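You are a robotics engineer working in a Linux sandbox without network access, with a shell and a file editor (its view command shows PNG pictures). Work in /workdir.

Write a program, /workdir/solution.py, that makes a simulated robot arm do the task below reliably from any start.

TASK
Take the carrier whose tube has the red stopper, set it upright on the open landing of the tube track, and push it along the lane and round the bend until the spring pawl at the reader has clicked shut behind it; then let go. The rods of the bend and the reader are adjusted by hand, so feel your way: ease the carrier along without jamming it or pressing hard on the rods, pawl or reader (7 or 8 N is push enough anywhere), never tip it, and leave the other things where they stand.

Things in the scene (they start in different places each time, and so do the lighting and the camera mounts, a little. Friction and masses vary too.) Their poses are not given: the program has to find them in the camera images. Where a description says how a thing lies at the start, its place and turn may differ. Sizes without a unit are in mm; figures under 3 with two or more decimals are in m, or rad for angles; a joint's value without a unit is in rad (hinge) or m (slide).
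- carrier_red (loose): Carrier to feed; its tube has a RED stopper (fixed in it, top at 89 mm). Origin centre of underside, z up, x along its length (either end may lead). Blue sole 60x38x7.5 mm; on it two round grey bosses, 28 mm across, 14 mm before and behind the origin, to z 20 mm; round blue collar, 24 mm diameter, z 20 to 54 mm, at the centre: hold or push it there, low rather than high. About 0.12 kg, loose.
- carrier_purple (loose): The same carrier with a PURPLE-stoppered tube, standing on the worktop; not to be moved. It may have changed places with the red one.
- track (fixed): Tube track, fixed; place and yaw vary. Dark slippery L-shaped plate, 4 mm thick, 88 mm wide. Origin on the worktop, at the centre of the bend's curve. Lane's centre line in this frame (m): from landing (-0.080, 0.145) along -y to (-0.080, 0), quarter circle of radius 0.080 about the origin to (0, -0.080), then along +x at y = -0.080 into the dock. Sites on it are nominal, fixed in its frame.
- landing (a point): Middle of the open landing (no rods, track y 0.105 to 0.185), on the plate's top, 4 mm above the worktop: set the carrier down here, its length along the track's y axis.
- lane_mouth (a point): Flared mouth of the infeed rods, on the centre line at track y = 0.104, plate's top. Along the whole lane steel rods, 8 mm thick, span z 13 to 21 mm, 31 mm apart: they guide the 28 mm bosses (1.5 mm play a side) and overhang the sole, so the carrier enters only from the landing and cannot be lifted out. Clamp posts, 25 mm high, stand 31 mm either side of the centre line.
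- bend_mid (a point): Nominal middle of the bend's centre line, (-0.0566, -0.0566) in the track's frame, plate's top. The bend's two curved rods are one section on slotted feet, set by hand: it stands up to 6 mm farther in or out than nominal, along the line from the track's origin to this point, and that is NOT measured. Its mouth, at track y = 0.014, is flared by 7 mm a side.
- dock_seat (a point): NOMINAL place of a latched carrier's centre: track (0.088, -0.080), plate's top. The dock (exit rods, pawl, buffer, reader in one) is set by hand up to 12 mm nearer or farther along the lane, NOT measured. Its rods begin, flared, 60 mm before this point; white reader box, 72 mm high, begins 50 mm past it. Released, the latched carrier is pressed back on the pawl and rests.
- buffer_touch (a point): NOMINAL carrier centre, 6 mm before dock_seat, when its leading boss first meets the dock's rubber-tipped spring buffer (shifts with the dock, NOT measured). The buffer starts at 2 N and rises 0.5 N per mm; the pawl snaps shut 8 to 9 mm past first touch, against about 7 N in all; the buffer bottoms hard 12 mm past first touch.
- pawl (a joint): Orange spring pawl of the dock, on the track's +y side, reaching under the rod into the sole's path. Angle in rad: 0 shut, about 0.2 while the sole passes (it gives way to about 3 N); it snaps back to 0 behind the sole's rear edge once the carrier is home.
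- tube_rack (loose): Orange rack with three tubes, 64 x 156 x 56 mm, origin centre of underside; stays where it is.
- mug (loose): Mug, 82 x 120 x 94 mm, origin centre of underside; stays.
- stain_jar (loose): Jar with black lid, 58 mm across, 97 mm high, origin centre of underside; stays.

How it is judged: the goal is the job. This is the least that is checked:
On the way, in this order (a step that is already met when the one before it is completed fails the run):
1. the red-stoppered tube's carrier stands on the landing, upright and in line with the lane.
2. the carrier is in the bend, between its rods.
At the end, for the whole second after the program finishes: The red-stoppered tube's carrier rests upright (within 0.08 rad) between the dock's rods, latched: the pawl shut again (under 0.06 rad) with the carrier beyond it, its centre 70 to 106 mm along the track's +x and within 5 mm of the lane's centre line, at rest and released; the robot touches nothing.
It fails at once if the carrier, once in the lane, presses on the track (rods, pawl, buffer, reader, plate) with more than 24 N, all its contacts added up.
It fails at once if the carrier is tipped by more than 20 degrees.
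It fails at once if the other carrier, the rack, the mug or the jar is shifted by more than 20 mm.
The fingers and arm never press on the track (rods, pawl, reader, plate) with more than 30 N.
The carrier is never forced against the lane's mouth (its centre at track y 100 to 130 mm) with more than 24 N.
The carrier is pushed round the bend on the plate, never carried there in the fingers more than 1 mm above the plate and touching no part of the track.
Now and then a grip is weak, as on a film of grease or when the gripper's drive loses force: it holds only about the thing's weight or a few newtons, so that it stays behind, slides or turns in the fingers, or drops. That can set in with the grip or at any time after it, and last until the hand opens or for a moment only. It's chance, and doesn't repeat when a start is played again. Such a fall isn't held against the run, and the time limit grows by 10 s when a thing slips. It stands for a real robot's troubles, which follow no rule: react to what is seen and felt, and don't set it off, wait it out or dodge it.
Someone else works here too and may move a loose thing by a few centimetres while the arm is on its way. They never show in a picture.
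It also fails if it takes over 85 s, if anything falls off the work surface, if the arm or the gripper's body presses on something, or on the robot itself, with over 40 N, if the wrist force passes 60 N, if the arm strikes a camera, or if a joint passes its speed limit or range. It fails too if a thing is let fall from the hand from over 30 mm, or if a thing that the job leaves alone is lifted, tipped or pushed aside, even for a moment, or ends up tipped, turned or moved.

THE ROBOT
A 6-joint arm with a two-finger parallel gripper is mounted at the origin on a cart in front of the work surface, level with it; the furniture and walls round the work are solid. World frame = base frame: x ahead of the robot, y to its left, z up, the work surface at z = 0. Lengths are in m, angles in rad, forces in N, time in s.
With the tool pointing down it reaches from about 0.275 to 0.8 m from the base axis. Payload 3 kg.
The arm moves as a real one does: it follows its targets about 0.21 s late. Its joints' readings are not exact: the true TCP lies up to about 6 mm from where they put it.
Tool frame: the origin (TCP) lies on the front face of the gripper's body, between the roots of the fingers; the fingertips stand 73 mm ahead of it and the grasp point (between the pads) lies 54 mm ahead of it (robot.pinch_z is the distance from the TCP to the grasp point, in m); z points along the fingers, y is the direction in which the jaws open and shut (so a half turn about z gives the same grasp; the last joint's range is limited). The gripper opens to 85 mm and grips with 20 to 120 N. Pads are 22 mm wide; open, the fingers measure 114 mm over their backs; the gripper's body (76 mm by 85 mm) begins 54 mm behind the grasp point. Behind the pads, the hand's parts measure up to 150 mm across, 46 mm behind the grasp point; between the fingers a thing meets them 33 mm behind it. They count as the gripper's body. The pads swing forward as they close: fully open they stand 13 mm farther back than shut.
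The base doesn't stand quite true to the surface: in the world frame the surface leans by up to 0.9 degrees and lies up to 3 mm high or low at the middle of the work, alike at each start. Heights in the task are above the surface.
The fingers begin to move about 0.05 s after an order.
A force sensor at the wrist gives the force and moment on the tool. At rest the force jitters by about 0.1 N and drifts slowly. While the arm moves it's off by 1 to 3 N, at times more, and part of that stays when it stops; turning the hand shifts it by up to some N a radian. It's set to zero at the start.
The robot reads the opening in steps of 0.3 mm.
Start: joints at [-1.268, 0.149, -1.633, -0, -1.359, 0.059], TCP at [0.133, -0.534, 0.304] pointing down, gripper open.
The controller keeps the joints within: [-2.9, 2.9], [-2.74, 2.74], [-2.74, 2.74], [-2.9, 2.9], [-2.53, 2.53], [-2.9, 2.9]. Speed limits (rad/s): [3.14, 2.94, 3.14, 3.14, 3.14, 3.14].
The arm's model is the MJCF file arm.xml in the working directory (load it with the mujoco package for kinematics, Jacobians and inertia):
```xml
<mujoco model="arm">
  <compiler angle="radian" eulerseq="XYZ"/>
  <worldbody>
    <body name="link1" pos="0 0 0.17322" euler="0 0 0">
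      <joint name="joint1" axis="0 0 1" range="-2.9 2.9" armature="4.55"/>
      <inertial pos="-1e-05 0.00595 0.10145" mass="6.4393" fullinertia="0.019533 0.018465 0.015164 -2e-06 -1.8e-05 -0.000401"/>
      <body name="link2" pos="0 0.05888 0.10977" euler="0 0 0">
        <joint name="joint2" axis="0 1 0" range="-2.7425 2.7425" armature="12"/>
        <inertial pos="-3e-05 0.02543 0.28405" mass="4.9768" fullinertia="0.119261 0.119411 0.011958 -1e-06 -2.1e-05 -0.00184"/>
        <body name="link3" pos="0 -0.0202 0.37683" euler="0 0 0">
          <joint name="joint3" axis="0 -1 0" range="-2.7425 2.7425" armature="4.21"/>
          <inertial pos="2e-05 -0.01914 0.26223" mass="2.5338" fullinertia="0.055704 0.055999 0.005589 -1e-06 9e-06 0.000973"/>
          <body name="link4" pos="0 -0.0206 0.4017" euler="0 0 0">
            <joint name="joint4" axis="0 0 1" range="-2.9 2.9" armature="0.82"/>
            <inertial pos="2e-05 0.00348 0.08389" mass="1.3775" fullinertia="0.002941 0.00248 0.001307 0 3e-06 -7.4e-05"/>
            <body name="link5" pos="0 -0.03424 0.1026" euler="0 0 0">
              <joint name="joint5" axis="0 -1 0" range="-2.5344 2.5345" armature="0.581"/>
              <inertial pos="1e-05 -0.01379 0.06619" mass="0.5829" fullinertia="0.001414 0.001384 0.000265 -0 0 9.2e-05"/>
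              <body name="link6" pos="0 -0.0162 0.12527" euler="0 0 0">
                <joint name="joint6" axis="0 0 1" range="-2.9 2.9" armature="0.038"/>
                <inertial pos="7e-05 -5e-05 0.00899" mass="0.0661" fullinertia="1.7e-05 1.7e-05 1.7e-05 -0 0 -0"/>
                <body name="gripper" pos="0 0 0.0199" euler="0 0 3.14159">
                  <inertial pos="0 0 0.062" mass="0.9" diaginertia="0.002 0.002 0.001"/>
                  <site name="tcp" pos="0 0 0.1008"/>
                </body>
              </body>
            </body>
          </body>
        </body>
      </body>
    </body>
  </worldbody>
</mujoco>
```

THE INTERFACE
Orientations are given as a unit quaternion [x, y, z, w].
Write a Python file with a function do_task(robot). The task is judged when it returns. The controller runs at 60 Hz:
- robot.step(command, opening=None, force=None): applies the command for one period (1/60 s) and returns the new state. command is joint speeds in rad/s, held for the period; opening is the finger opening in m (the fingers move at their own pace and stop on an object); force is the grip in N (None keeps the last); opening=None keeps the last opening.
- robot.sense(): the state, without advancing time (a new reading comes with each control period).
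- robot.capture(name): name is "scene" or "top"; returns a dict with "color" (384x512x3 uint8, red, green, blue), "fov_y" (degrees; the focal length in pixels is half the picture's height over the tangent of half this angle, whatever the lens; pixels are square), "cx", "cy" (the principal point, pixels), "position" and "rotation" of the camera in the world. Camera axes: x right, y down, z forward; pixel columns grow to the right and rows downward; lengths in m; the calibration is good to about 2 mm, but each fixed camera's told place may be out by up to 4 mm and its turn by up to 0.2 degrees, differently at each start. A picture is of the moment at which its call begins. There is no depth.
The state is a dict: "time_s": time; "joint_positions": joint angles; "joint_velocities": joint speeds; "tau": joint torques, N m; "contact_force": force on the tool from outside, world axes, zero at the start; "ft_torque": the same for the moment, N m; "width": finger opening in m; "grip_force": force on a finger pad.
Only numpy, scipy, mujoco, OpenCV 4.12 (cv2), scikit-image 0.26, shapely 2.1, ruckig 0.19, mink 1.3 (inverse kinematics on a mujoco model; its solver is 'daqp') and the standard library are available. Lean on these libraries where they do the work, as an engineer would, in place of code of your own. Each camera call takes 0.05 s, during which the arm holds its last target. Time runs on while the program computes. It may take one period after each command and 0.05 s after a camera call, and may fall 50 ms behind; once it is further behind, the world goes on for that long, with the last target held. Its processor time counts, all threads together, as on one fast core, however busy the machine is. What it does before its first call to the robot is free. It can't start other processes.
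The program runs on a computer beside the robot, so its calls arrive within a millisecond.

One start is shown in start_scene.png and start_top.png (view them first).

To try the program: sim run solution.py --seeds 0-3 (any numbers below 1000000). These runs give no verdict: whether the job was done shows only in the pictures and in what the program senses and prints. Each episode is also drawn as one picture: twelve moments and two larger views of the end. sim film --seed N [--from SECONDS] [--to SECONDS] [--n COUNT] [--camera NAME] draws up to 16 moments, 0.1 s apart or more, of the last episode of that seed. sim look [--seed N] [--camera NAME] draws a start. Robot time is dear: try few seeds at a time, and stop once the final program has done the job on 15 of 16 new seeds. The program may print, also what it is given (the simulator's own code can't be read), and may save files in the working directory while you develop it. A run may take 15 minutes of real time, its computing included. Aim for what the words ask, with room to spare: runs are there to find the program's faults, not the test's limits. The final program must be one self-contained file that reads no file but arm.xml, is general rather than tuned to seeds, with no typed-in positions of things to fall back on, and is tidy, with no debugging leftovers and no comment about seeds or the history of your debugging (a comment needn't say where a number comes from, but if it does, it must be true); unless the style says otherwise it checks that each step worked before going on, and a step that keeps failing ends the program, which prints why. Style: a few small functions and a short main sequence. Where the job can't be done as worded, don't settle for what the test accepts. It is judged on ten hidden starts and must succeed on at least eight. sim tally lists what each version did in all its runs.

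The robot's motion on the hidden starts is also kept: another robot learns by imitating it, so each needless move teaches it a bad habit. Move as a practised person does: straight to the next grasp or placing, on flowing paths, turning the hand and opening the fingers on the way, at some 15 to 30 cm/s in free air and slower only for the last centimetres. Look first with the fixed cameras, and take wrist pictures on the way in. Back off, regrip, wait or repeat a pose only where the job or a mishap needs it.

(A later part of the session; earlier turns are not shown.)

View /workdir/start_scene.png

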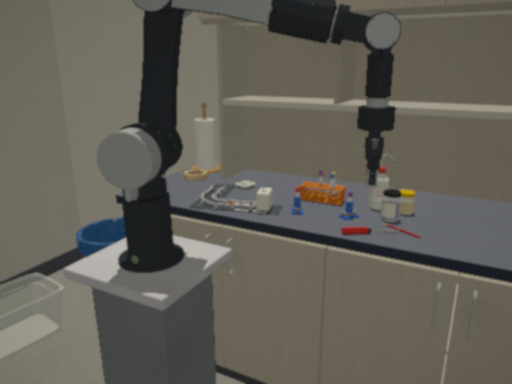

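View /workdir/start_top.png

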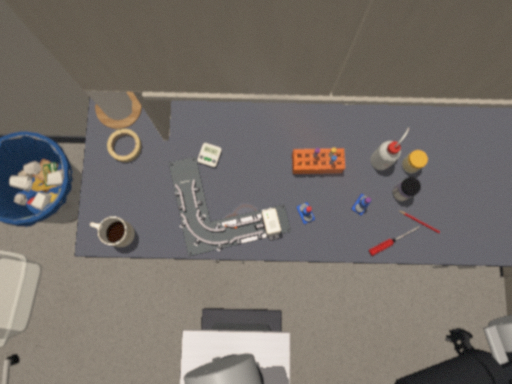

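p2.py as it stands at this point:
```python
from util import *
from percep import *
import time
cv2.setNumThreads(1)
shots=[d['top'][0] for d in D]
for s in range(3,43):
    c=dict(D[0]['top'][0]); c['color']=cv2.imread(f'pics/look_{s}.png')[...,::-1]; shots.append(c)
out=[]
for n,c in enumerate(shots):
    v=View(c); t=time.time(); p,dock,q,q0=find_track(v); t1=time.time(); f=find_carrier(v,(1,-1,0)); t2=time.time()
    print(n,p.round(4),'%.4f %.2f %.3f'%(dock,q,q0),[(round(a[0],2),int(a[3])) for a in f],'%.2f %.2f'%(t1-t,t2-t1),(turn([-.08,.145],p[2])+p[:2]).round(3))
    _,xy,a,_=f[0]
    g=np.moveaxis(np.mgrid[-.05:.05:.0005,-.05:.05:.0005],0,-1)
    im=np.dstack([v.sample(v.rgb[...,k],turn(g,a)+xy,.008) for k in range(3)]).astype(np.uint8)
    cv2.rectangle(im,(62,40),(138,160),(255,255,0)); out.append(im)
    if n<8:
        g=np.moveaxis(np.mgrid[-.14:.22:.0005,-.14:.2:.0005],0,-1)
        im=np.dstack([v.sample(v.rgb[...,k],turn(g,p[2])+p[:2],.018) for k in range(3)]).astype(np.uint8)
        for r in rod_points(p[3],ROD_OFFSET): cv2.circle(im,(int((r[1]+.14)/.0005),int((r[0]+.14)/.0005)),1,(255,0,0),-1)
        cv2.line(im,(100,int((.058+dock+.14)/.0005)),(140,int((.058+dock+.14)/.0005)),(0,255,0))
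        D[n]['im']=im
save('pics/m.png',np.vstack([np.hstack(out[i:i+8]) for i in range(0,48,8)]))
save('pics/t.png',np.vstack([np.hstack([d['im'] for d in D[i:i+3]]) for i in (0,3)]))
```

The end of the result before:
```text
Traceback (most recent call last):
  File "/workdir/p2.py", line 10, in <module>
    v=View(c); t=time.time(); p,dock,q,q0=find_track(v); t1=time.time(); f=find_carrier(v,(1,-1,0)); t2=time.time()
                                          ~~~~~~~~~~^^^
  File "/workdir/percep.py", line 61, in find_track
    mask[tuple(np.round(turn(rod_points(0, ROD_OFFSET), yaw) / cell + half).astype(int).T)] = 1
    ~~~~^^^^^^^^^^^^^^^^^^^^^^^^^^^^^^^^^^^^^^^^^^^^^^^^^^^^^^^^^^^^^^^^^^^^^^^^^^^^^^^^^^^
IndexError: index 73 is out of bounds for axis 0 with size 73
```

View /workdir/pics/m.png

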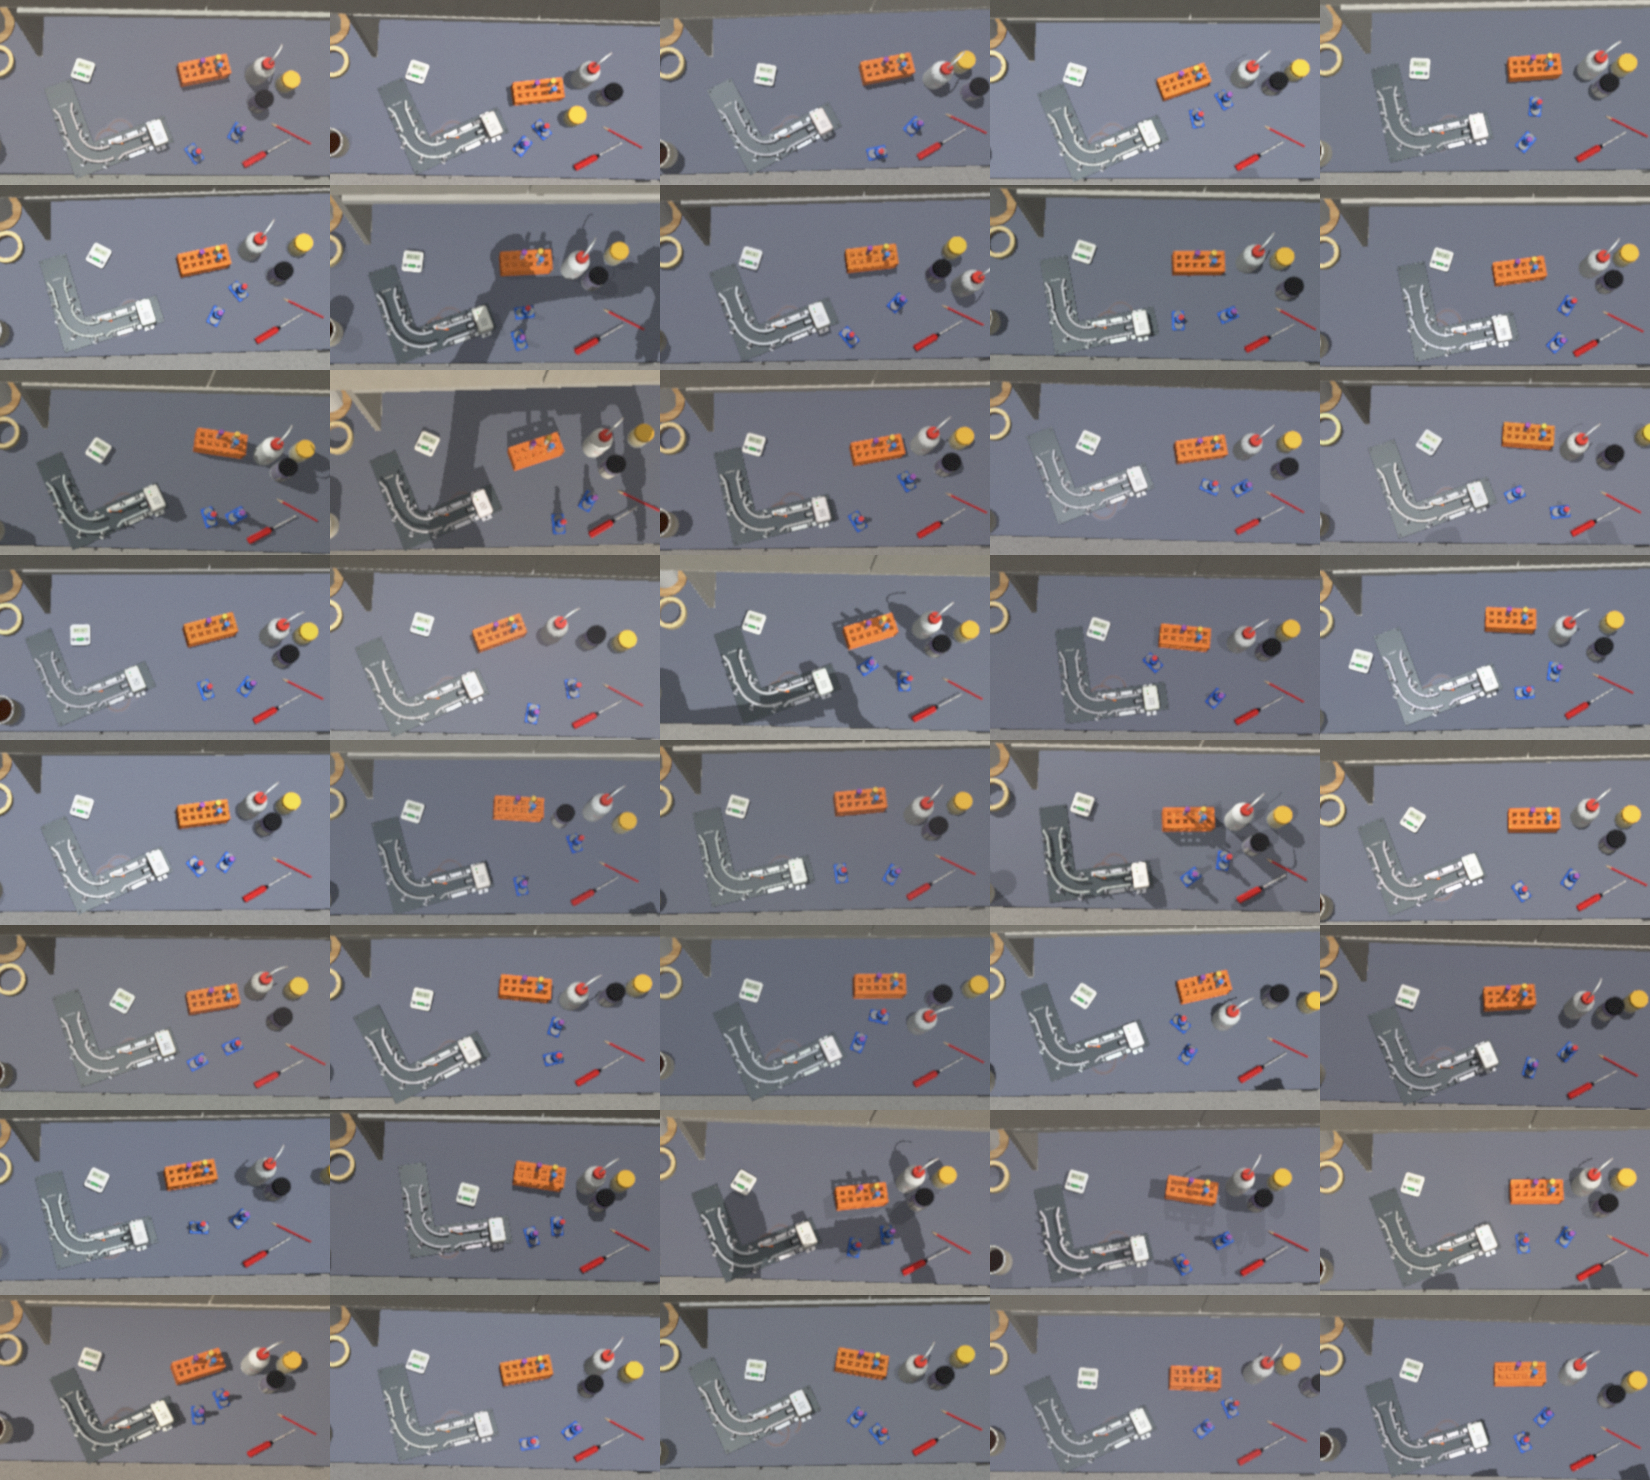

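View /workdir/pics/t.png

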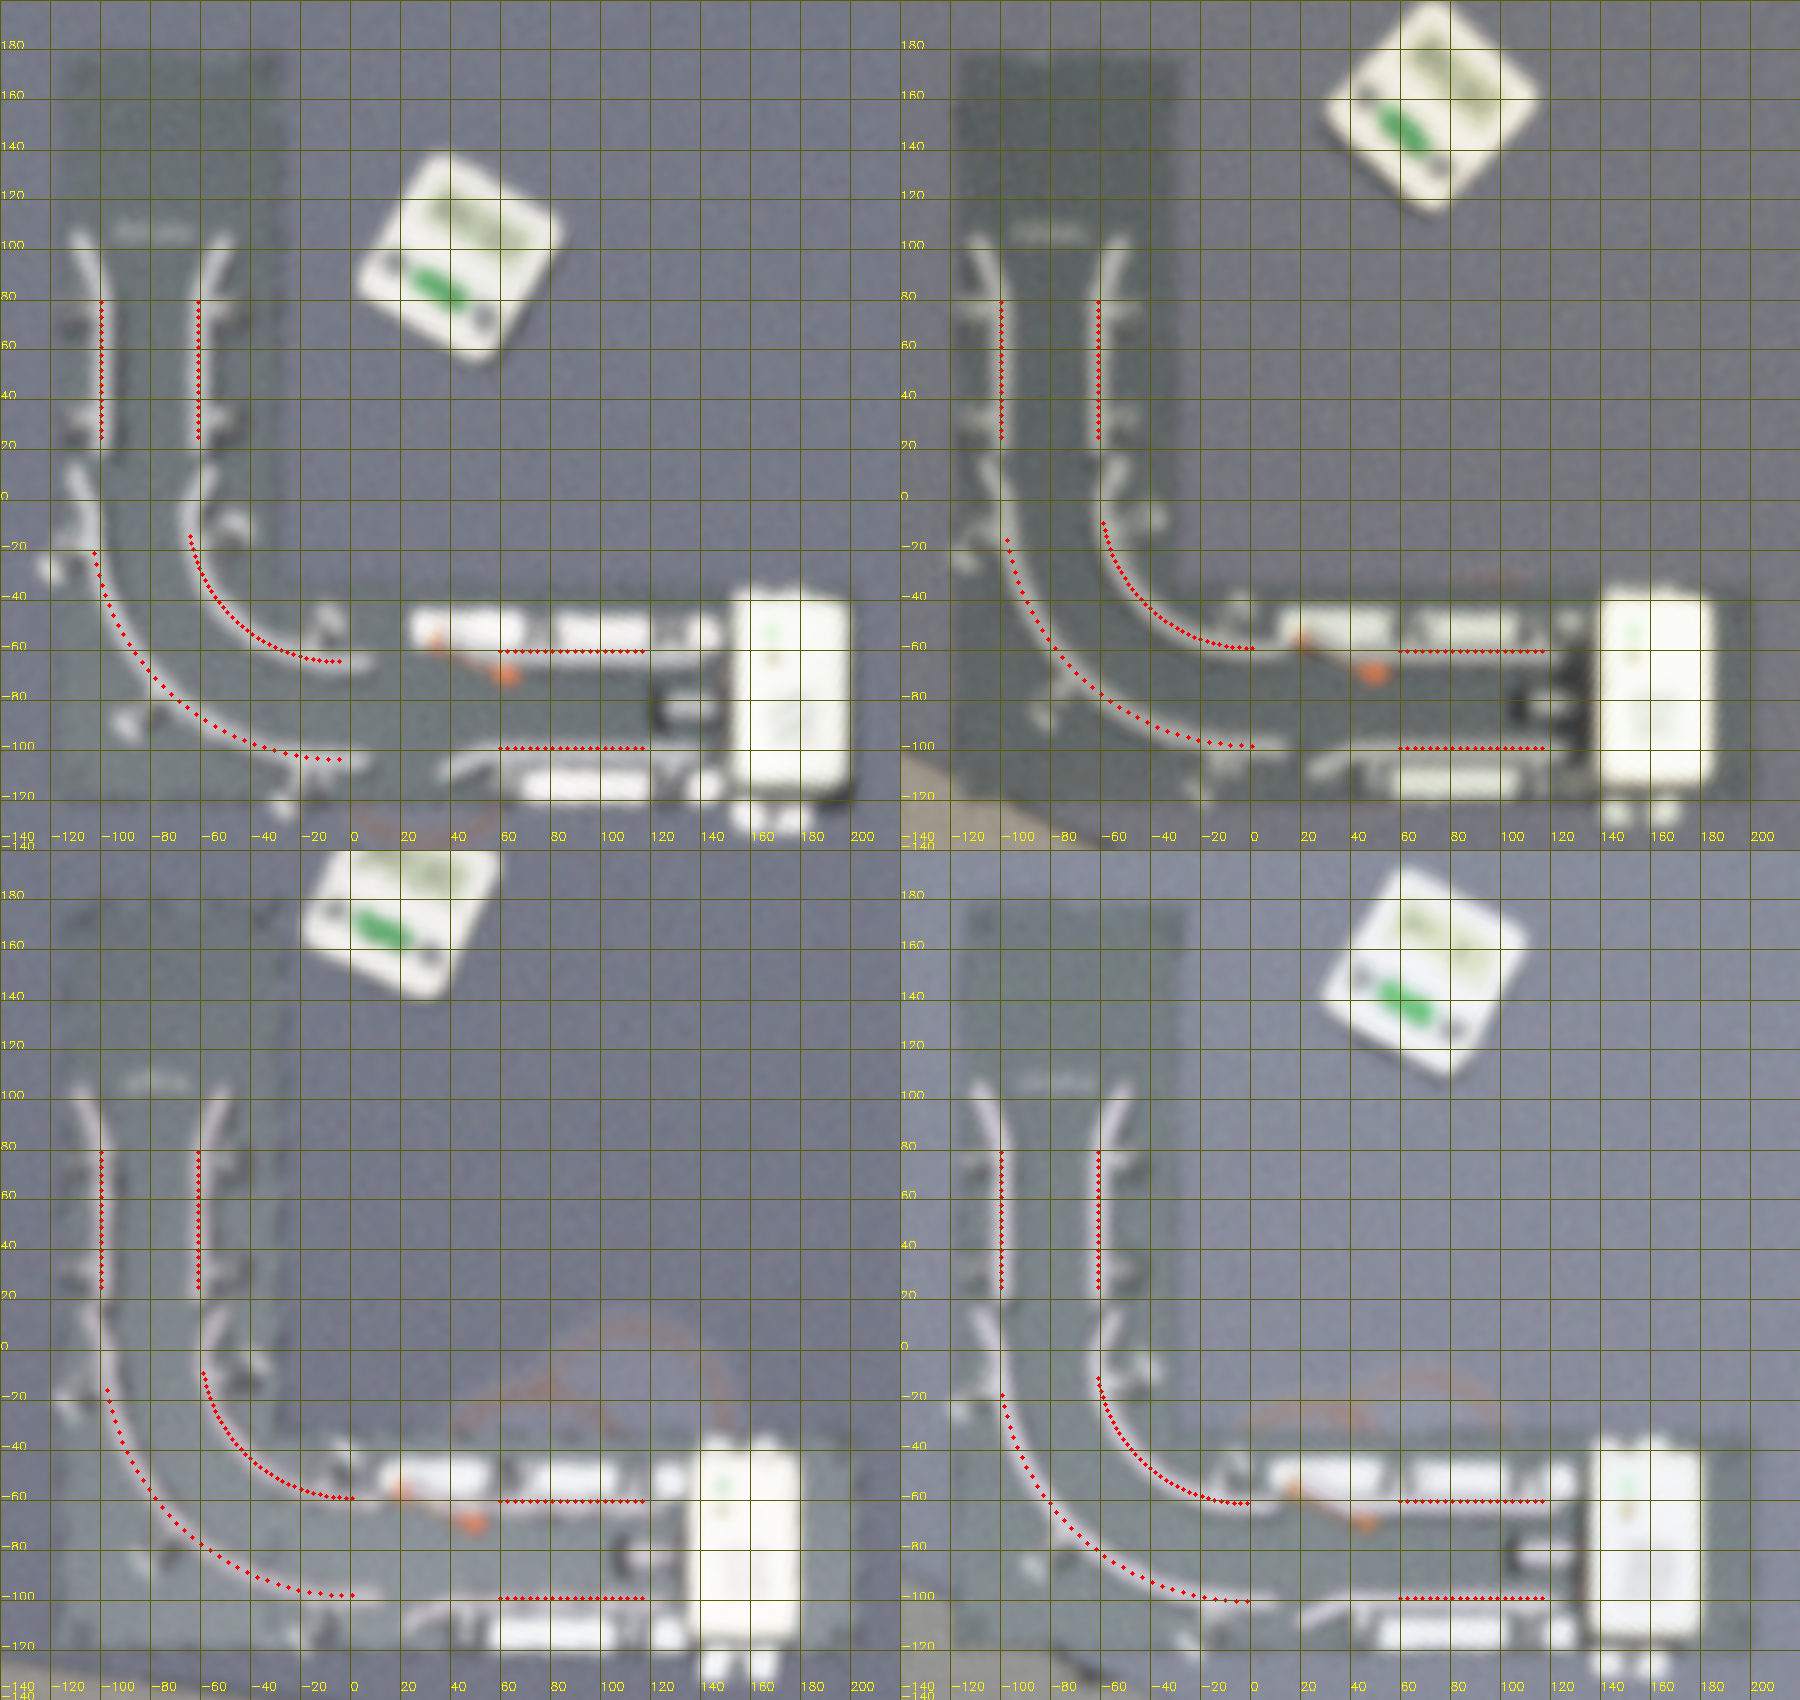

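```bash
cd /workdir; sed -i 's/0.004, 36/0.004, 42/' percep.py; python p2.py
```

```text
0 [0.5428 0.0803 5.07   0.0056] 0.0118 0.28 0.047 [(np.float64(0.13), 19), (np.float64(0.03), 65), (np.float64(0.02), 14), (np.float64(0.02), 17), (np.float64(0.01), 16)] 0.25 0.19 [0.651 0.206]
1 [ 5.0660e-01  1.0060e-01  5.1592e+00 -1.9000e-03] -0.0020 0.27 0.056 [(np.float64(0.14), 18), (np.float64(0.03), 74), (np.float64(0.02), 19)] 0.15 0.06 [0.603 0.235]
2 [ 5.0980e-01  4.5700e-02  5.1623e+00 -3.8000e-03] 0.0008 0.33 0.056 [(np.float64(0.13), 20), (np.float64(0.03), 63), (np.float64(0.02), 14), (np.float64(0.02), 43), (np.float64(0.01), 89)] 0.17 0.10 [0.606 0.181]
3 [ 5.0100e-01  9.2100e-02  4.8386e+00 -2.0000e-03] -0.0020 0.18 0.045 [(np.float64(0.11), 20), (np.float64(0.03), 59), (np.float64(0.02), 16), (np.float64(0.01), 58)] 0.15 0.10 [0.635 0.19 ]
4 [4.9750e-01 6.3100e-02 5.1516e+00 1.2000e-03] -0.0052 0.25 0.054 [(np.float64(0.13), 19), (np.float64(0.04), 80), (np.float64(0.04), 13), (np.float64(0.03), 66), (np.float64(0.02), 13), (np.float64(0.0), 16)] 0.20 0.16 [0.595 0.197]
5 [ 0.517   0.0143  4.8891 -0.0054] -0.0032 0.20 0.049 [(np.float64(0.13), 18), (np.float64(0.03), 16), (np.float64(0.03), 67), (np.float64(0.02), 28), (np.float64(0.02), 14), (np.float64(0.01), 14), (np.float64(0.0), 14), (np.float64(0.0), 29), (np.float64(-0.01), 24)] 0.18 0.18 [0.646 0.119]
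6 [4.9990e-01 6.5500e-02 5.1814e+00 9.0000e-04] 0.0096 0.22 0.054 [(np.float64(0.11), 17), (np.float64(0.03), 54), (np.float64(0.02), 13), (np.float64(0.01), 86)] 0.15 0.09 [0.593 0.202]
7 [ 5.1480e-01  1.3640e-01  4.8732e+00 -2.2000e-03] 0.0106 0.23 0.046 [(np.float64(0.14), 20), (np.float64(0.03), 69), (np.float64(0.02), 16)] 0.17 0.07 [0.645 0.239]
8 [0.5065 0.0786 5.0788 0.    ] -0.0014 0.21 0.051 [(np.float64(0.11), 17), (np.float64(0.02), 59), (np.float64(0.01), 28), (np.float64(0.01), 13), (np.float64(0.01), 89), (np.float64(0.0), 29), (np.float64(-0.0), 24), (np.float64(-0.02), 23)] 0.15 0.17 [0.613 0.205]
9 [5.2220e-01 6.0800e-02 5.1461e+00 3.7000e-03] -0.0068 0.29 0.055 [(np.float64(0.14), 18), (np.float64(0.03), 61), (np.float64(0.03), 59), (np.float64(0.02), 17)] 0.15 0.09 [0.62  0.194]
10 [ 5.2400e-01  5.6800e-02  5.2157e+00 -2.2000e-03] -0.0144 0.23 0.050 [(np.float64(0.11), 17), (np.float64(0.04), 71), (np.float64(0.03), 61), (np.float64(0.03), 16), (np.float64(0.02), 14)] 0.18 0.12 [0.612 0.197]
11 [4.9980e-01 6.3600e-02 5.1294e+00 4.7000e-03] -0.0122 0.26 0.047 [(np.float64(0.12), 16), (np.float64(0.06), 22), (np.float64(0.05), 15), (np.float64(0.04), 28), (np.float64(0.03), 67), (np.float64(0.03), 61), (np.float64(0.02), 13), (np.float64(0.02), 29), (np.float64(0.02), 22), (np.float64(0.01), 19), (np.float64(0.01), 23), (np.float64(0.0), 21), (np.float64(-0.02), 22)] 0.21 0.33 [0.6   0.195]
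12 [ 5.4690e-01  7.7600e-02  4.9453e+00 -1.8000e-03] 0.0038 0.25 0.053 [(np.float64(0.12), 16), (np.float64(0.03), 69), (np.float64(0.02), 15)] 0.15 0.07 [0.67  0.189]
13 [ 5.3610e-01  1.0430e-01  5.0201e+00 -6.0000e-04] -0.0096 0.19 0.045 [(np.float64(0.12), 21), (np.float64(0.04), 34), (np.float64(0.03), 34), (np.float64(0.03), 67), (np.float64(0.02), 13), (np.float64(-0.01), 19), (np.float64(-0.02), 36)] 0.16 0.18 [0.65  0.224]
14 [ 5.0270e-01  1.0070e-01  5.0498e+00 -3.0000e-03] 0.0084 0.38 0.060 [(np.float64(0.1), 15), (np.float64(0.03), 75), (np.float64(0.02), 16), (np.float64(0.01), 37)] 0.20 0.10 [0.613 0.224]
15 [5.141e-01 6.210e-02 5.102e+00 6.000e-04] -0.0140 0.32 0.061 [(np.float64(0.12), 17), (np.float64(0.03), 69), (np.float64(0.02), 13)] 0.13 0.06 [0.618 0.191]
16 [ 5.2120e-01  8.7000e-02  4.9056e+00 -3.5000e-03] -0.0064 0.29 0.049 [(np.float64(0.14), 21), (np.float64(0.03), 65), (np.float64(0.02), 18), (np.float64(0.02), 76)] 0.15 0.13 [0.648 0.193]
17 [ 5.0220e-01 -2.6000e-03  4.9193e+00  1.4000e-03] -0.0054 0.26 0.051 [(np.float64(0.14), 20), (np.float64(0.03), 69), (np.float64(0.02), 16), (np.float64(0.02), 85)] 0.16 0.08 [0.628 0.106]
18 [5.0550e-01 9.7400e-02 5.1393e+00 1.6000e-03] 0.0094 0.34 0.062 [(np.float64(0.14), 21), (np.float64(0.03), 65), (np.float64(0.02), 15), (np.float64(0.02), 27), (np.float64(0.02), 27)] 0.14 0.10 [0.604 0.23 ]
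19 [ 5.0280e-01  8.7700e-02  5.1166e+00 -2.3000e-03] -0.0110 0.30 0.060 [(np.float64(0.12), 21), (np.float64(0.03), 80), (np.float64(0.02), 13), (np.float64(0.02), 20)] 0.18 0.09 [0.605 0.218]
20 [ 5.061e-01  6.780e-02  4.954e+00 -4.700e-03] 0.0028 0.31 0.051 [(np.float64(0.12), 20), (np.float64(0.03), 64), (np.float64(0.03), 62), (np.float64(0.02), 18)] 0.17 0.10 [0.628 0.18 ]
21 [5.7910e-01 1.0470e-01 5.0859e+00 1.9000e-03] -0.0066 0.19 0.049 [(np.float64(0.11), 19), (np.float64(0.03), 56), (np.float64(0.02), 14)] 0.15 0.07 [0.685 0.232]
22 [ 5.3620e-01  6.9000e-02  5.0669e+00 -1.5000e-03] -0.0110 0.25 0.053 [(np.float64(0.14), 19), (np.float64(0.04), 14), (np.float64(0.03), 68), (np.float64(0.03), 26), (np.float64(0.02), 14), (np.float64(0.0), 25), (np.float64(-0.01), 14)] 0.20 0.16 [0.644 0.194]
23 [ 0.5299  0.1364  5.1123 -0.0053] -0.0100 0.21 0.046 [(np.float64(0.13), 18), (np.float64(0.05), 16), (np.float64(0.03), 69), (np.float64(0.03), 14), (np.float64(0.03), 17), (np.float64(0.02), 13), (np.float64(0.01), 24), (np.float64(0.01), 17), (np.float64(0.0), 16), (np.float64(-0.02), 18)] 0.16 0.23 [0.632 0.267]
24 [0.501  0.1289 5.1345 0.    ] 0.0046 0.23 0.054 [(np.float64(0.01), 89)] 0.20 0.03 [0.6   0.261]
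25 [ 5.3260e-01  5.2600e-02  5.0589e+00 -4.8000e-03] -0.0130 0.36 0.058 [(np.float64(0.11), 19), (np.float64(0.03), 62), (np.float64(0.02), 13)] 0.19 0.08 [0.642 0.177]
26 [5.169e-01 4.700e-02 4.860e+00 1.000e-03] -0.0144 0.27 0.052 [(np.float64(0.14), 19), (np.float64(0.03), 62), (np.float64(0.02), 13)] 0.17 0.07 [0.649 0.147]
27 [5.3140e-01 5.0500e-02 5.0837e+00 2.7000e-03] 0.0012 0.21 0.050 [(np.float64(0.13), 17), (np.float64(0.03), 63), (np.float64(0.02), 44), (np.float64(0.02), 86)] 0.15 0.09 [0.637 0.178]
28 [5.226e-01 8.200e-02 5.147e+00 2.300e-03] 0.0018 0.24 0.053 [(np.float64(0.13), 18), (np.float64(0.06), 22), (np.float64(0.04), 38), (np.float64(0.03), 64), (np.float64(0.02), 19), (np.float64(0.02), 13), (np.float64(0.01), 17), (np.float64(0.01), 20), (np.float64(0.01), 26), (np.float64(0.01), 21), (np.float64(0.01), 15), (np.float64(-0.02), 13)] 0.14 0.25 [0.62  0.216]
29 [ 5.1080e-01  1.0090e-01  4.9919e+00 -4.9000e-03] 0.0040 0.28 0.048 [(np.float64(0.12), 17), (np.float64(0.02), 45), (np.float64(0.02), 16), (np.float64(0.01), 79)] 0.16 0.08 [0.628 0.218]
30 [ 5.3280e-01  1.3350e-01  4.9509e+00 -1.3000e-03] -0.0002 0.25 0.051 [(np.float64(0.12), 15), (np.float64(0.03), 53), (np.float64(0.02), 16), (np.float64(0.02), 33), (np.float64(0.01), 18), (np.float64(-0.0), 14)] 0.14 0.13 [0.655 0.245]
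31 [5.3700e-01 9.7900e-02 4.8548e+00 4.4000e-03] 0.0038 0.34 0.059 [(np.float64(0.14), 21), (np.float64(0.03), 72), (np.float64(0.02), 14), (np.float64(0.01), 88)] 0.18 0.09 [0.669 0.198]
32 [5.1650e-01 1.0060e-01 5.0996e+00 2.6000e-03] 0.0064 0.25 0.051 [(np.float64(0.1), 20), (np.float64(0.03), 69), (np.float64(0.02), 17), (np.float64(0.01), 50)] 0.14 0.09 [0.621 0.229]
33 [5.5370e-01 6.0200e-02 5.0496e+00 2.1000e-03] 0.0046 0.24 0.054 [(np.float64(0.14), 17), (np.float64(0.03), 58)] 0.14 0.04 [0.664 0.184]
34 [ 5.1230e-01  1.2740e-01  5.1912e+00 -4.6000e-03] -0.0070 0.33 0.054 [(np.float64(0.14), 22), (np.float64(0.03), 69), (np.float64(0.02), 15), (np.float64(0.01), 73)] 0.16 0.08 [0.604 0.265]
35 [ 5.1820e-01  4.2500e-02  5.1494e+00 -1.9000e-03] 0.0012 0.27 0.058 [(np.float64(0.11), 18), (np.float64(0.03), 63), (np.float64(0.02), 15), (np.float64(0.01), 87)] 0.20 0.11 [0.616 0.176]
36 [5.7170e-01 1.2450e-01 5.0775e+00 6.0000e-04] 0.0032 0.31 0.057 [(np.float64(0.12), 21), (np.float64(0.03), 61), (np.float64(0.02), 19), (np.float64(0.02), 88), (np.float64(0.01), 15), (np.float64(0.0), 18)] 0.21 0.15 [0.679 0.251]
37 [5.0430e-01 5.9800e-02 5.1146e+00 3.5000e-03] 0.0090 0.29 0.047 [(np.float64(0.15), 21), (np.float64(0.03), 73), (np.float64(0.02), 18)] 0.19 0.08 [0.606 0.19 ]
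38 [ 5.5680e-01  1.2210e-01  4.9815e+00 -4.4000e-03] -0.0110 0.29 0.048 [(np.float64(0.12), 16), (np.float64(0.03), 65), (np.float64(0.02), 15), (np.float64(0.01), 25)] 0.17 0.08 [0.675 0.238]
39 [5.8140e-01 3.6500e-02 4.8748e+00 2.1000e-03] -0.0072 0.26 0.054 [(np.float64(0.13), 18), (np.float64(0.03), 69), (np.float64(0.02), 14)] 0.17 0.06 [0.712 0.139]
40 [5.2510e-01 1.1520e-01 5.1058e+00 3.9000e-03] 0.0024 0.34 0.055 [(np.float64(0.13), 16), (np.float64(0.03), 67), (np.float64(0.02), 14), (np.float64(0.01), 58)] 0.15 0.09 [0.628 0.245]
41 [0.5133 0.1004 4.929  0.0057] 0.0022 0.35 0.060 [(np.float64(0.14), 19), (np.float64(0.03), 71), (np.float64(0.02), 14)] 0.15 0.07 [0.638 0.21 ]
42 [ 5.1230e-01  6.0000e-02  5.1022e+00 -2.1000e-03] 0.0060 0.26 0.051 [(np.float64(0.1), 18), (np.float64(0.03), 73)] 0.15 0.05 [0.616 0.189]
43 [ 5.3920e-01  5.5400e-02  5.1672e+00 -2.1000e-03] -0.0128 0.29 0.055 [(np.float64(0.12), 22), (np.float64(0.03), 66), (np.float64(0.02), 16)] 0.17 0.07 [0.634 0.191]
44 [5.3550e-01 8.5600e-02 4.9724e+00 2.3000e-03] -0.0028 0.25 0.054 [(np.float64(0.1), 15), (np.float64(0.05), 20), (np.float64(0.05), 24), (np.float64(0.04), 22), (np.float64(0.03), 62), (np.float64(0.02), 26), (np.float64(0.02), 35), (np.float64(0.01), 27), (np.float64(0.01), 15), (np.float64(-0.01), 73), (np.float64(-0.02), 13)] 0.14 0.23 [0.655 0.2  ]
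45 [ 5.6990e-01  1.2200e-01  5.1569e+00 -4.1000e-03] -0.0102 0.27 0.053 [(np.float64(0.13), 19), (np.float64(0.03), 65), (np.float64(0.02), 13)] 0.14 0.07 [0.666 0.257]
46 [5.1030e-01 1.0160e-01 5.1535e+00 4.6000e-03] 0.0012 0.22 0.046 [(np.float64(0.11), 15), (np.float64(0.02), 43), (np.float64(0.02), 17), (np.float64(0.01), 85)] 0.14 0.09 [0.607 0.236]
47 [ 0.4909  0.0841  5.0228 -0.0051] 0.0072 0.28 0.044 [(np.float64(0.12), 21), (np.float64(0.02), 61), (np.float64(0.02), 14)] 0.16 0.06 [0.605 0.205]
```

View /workdir/pics/m.png

View /workdir/pics/t.png

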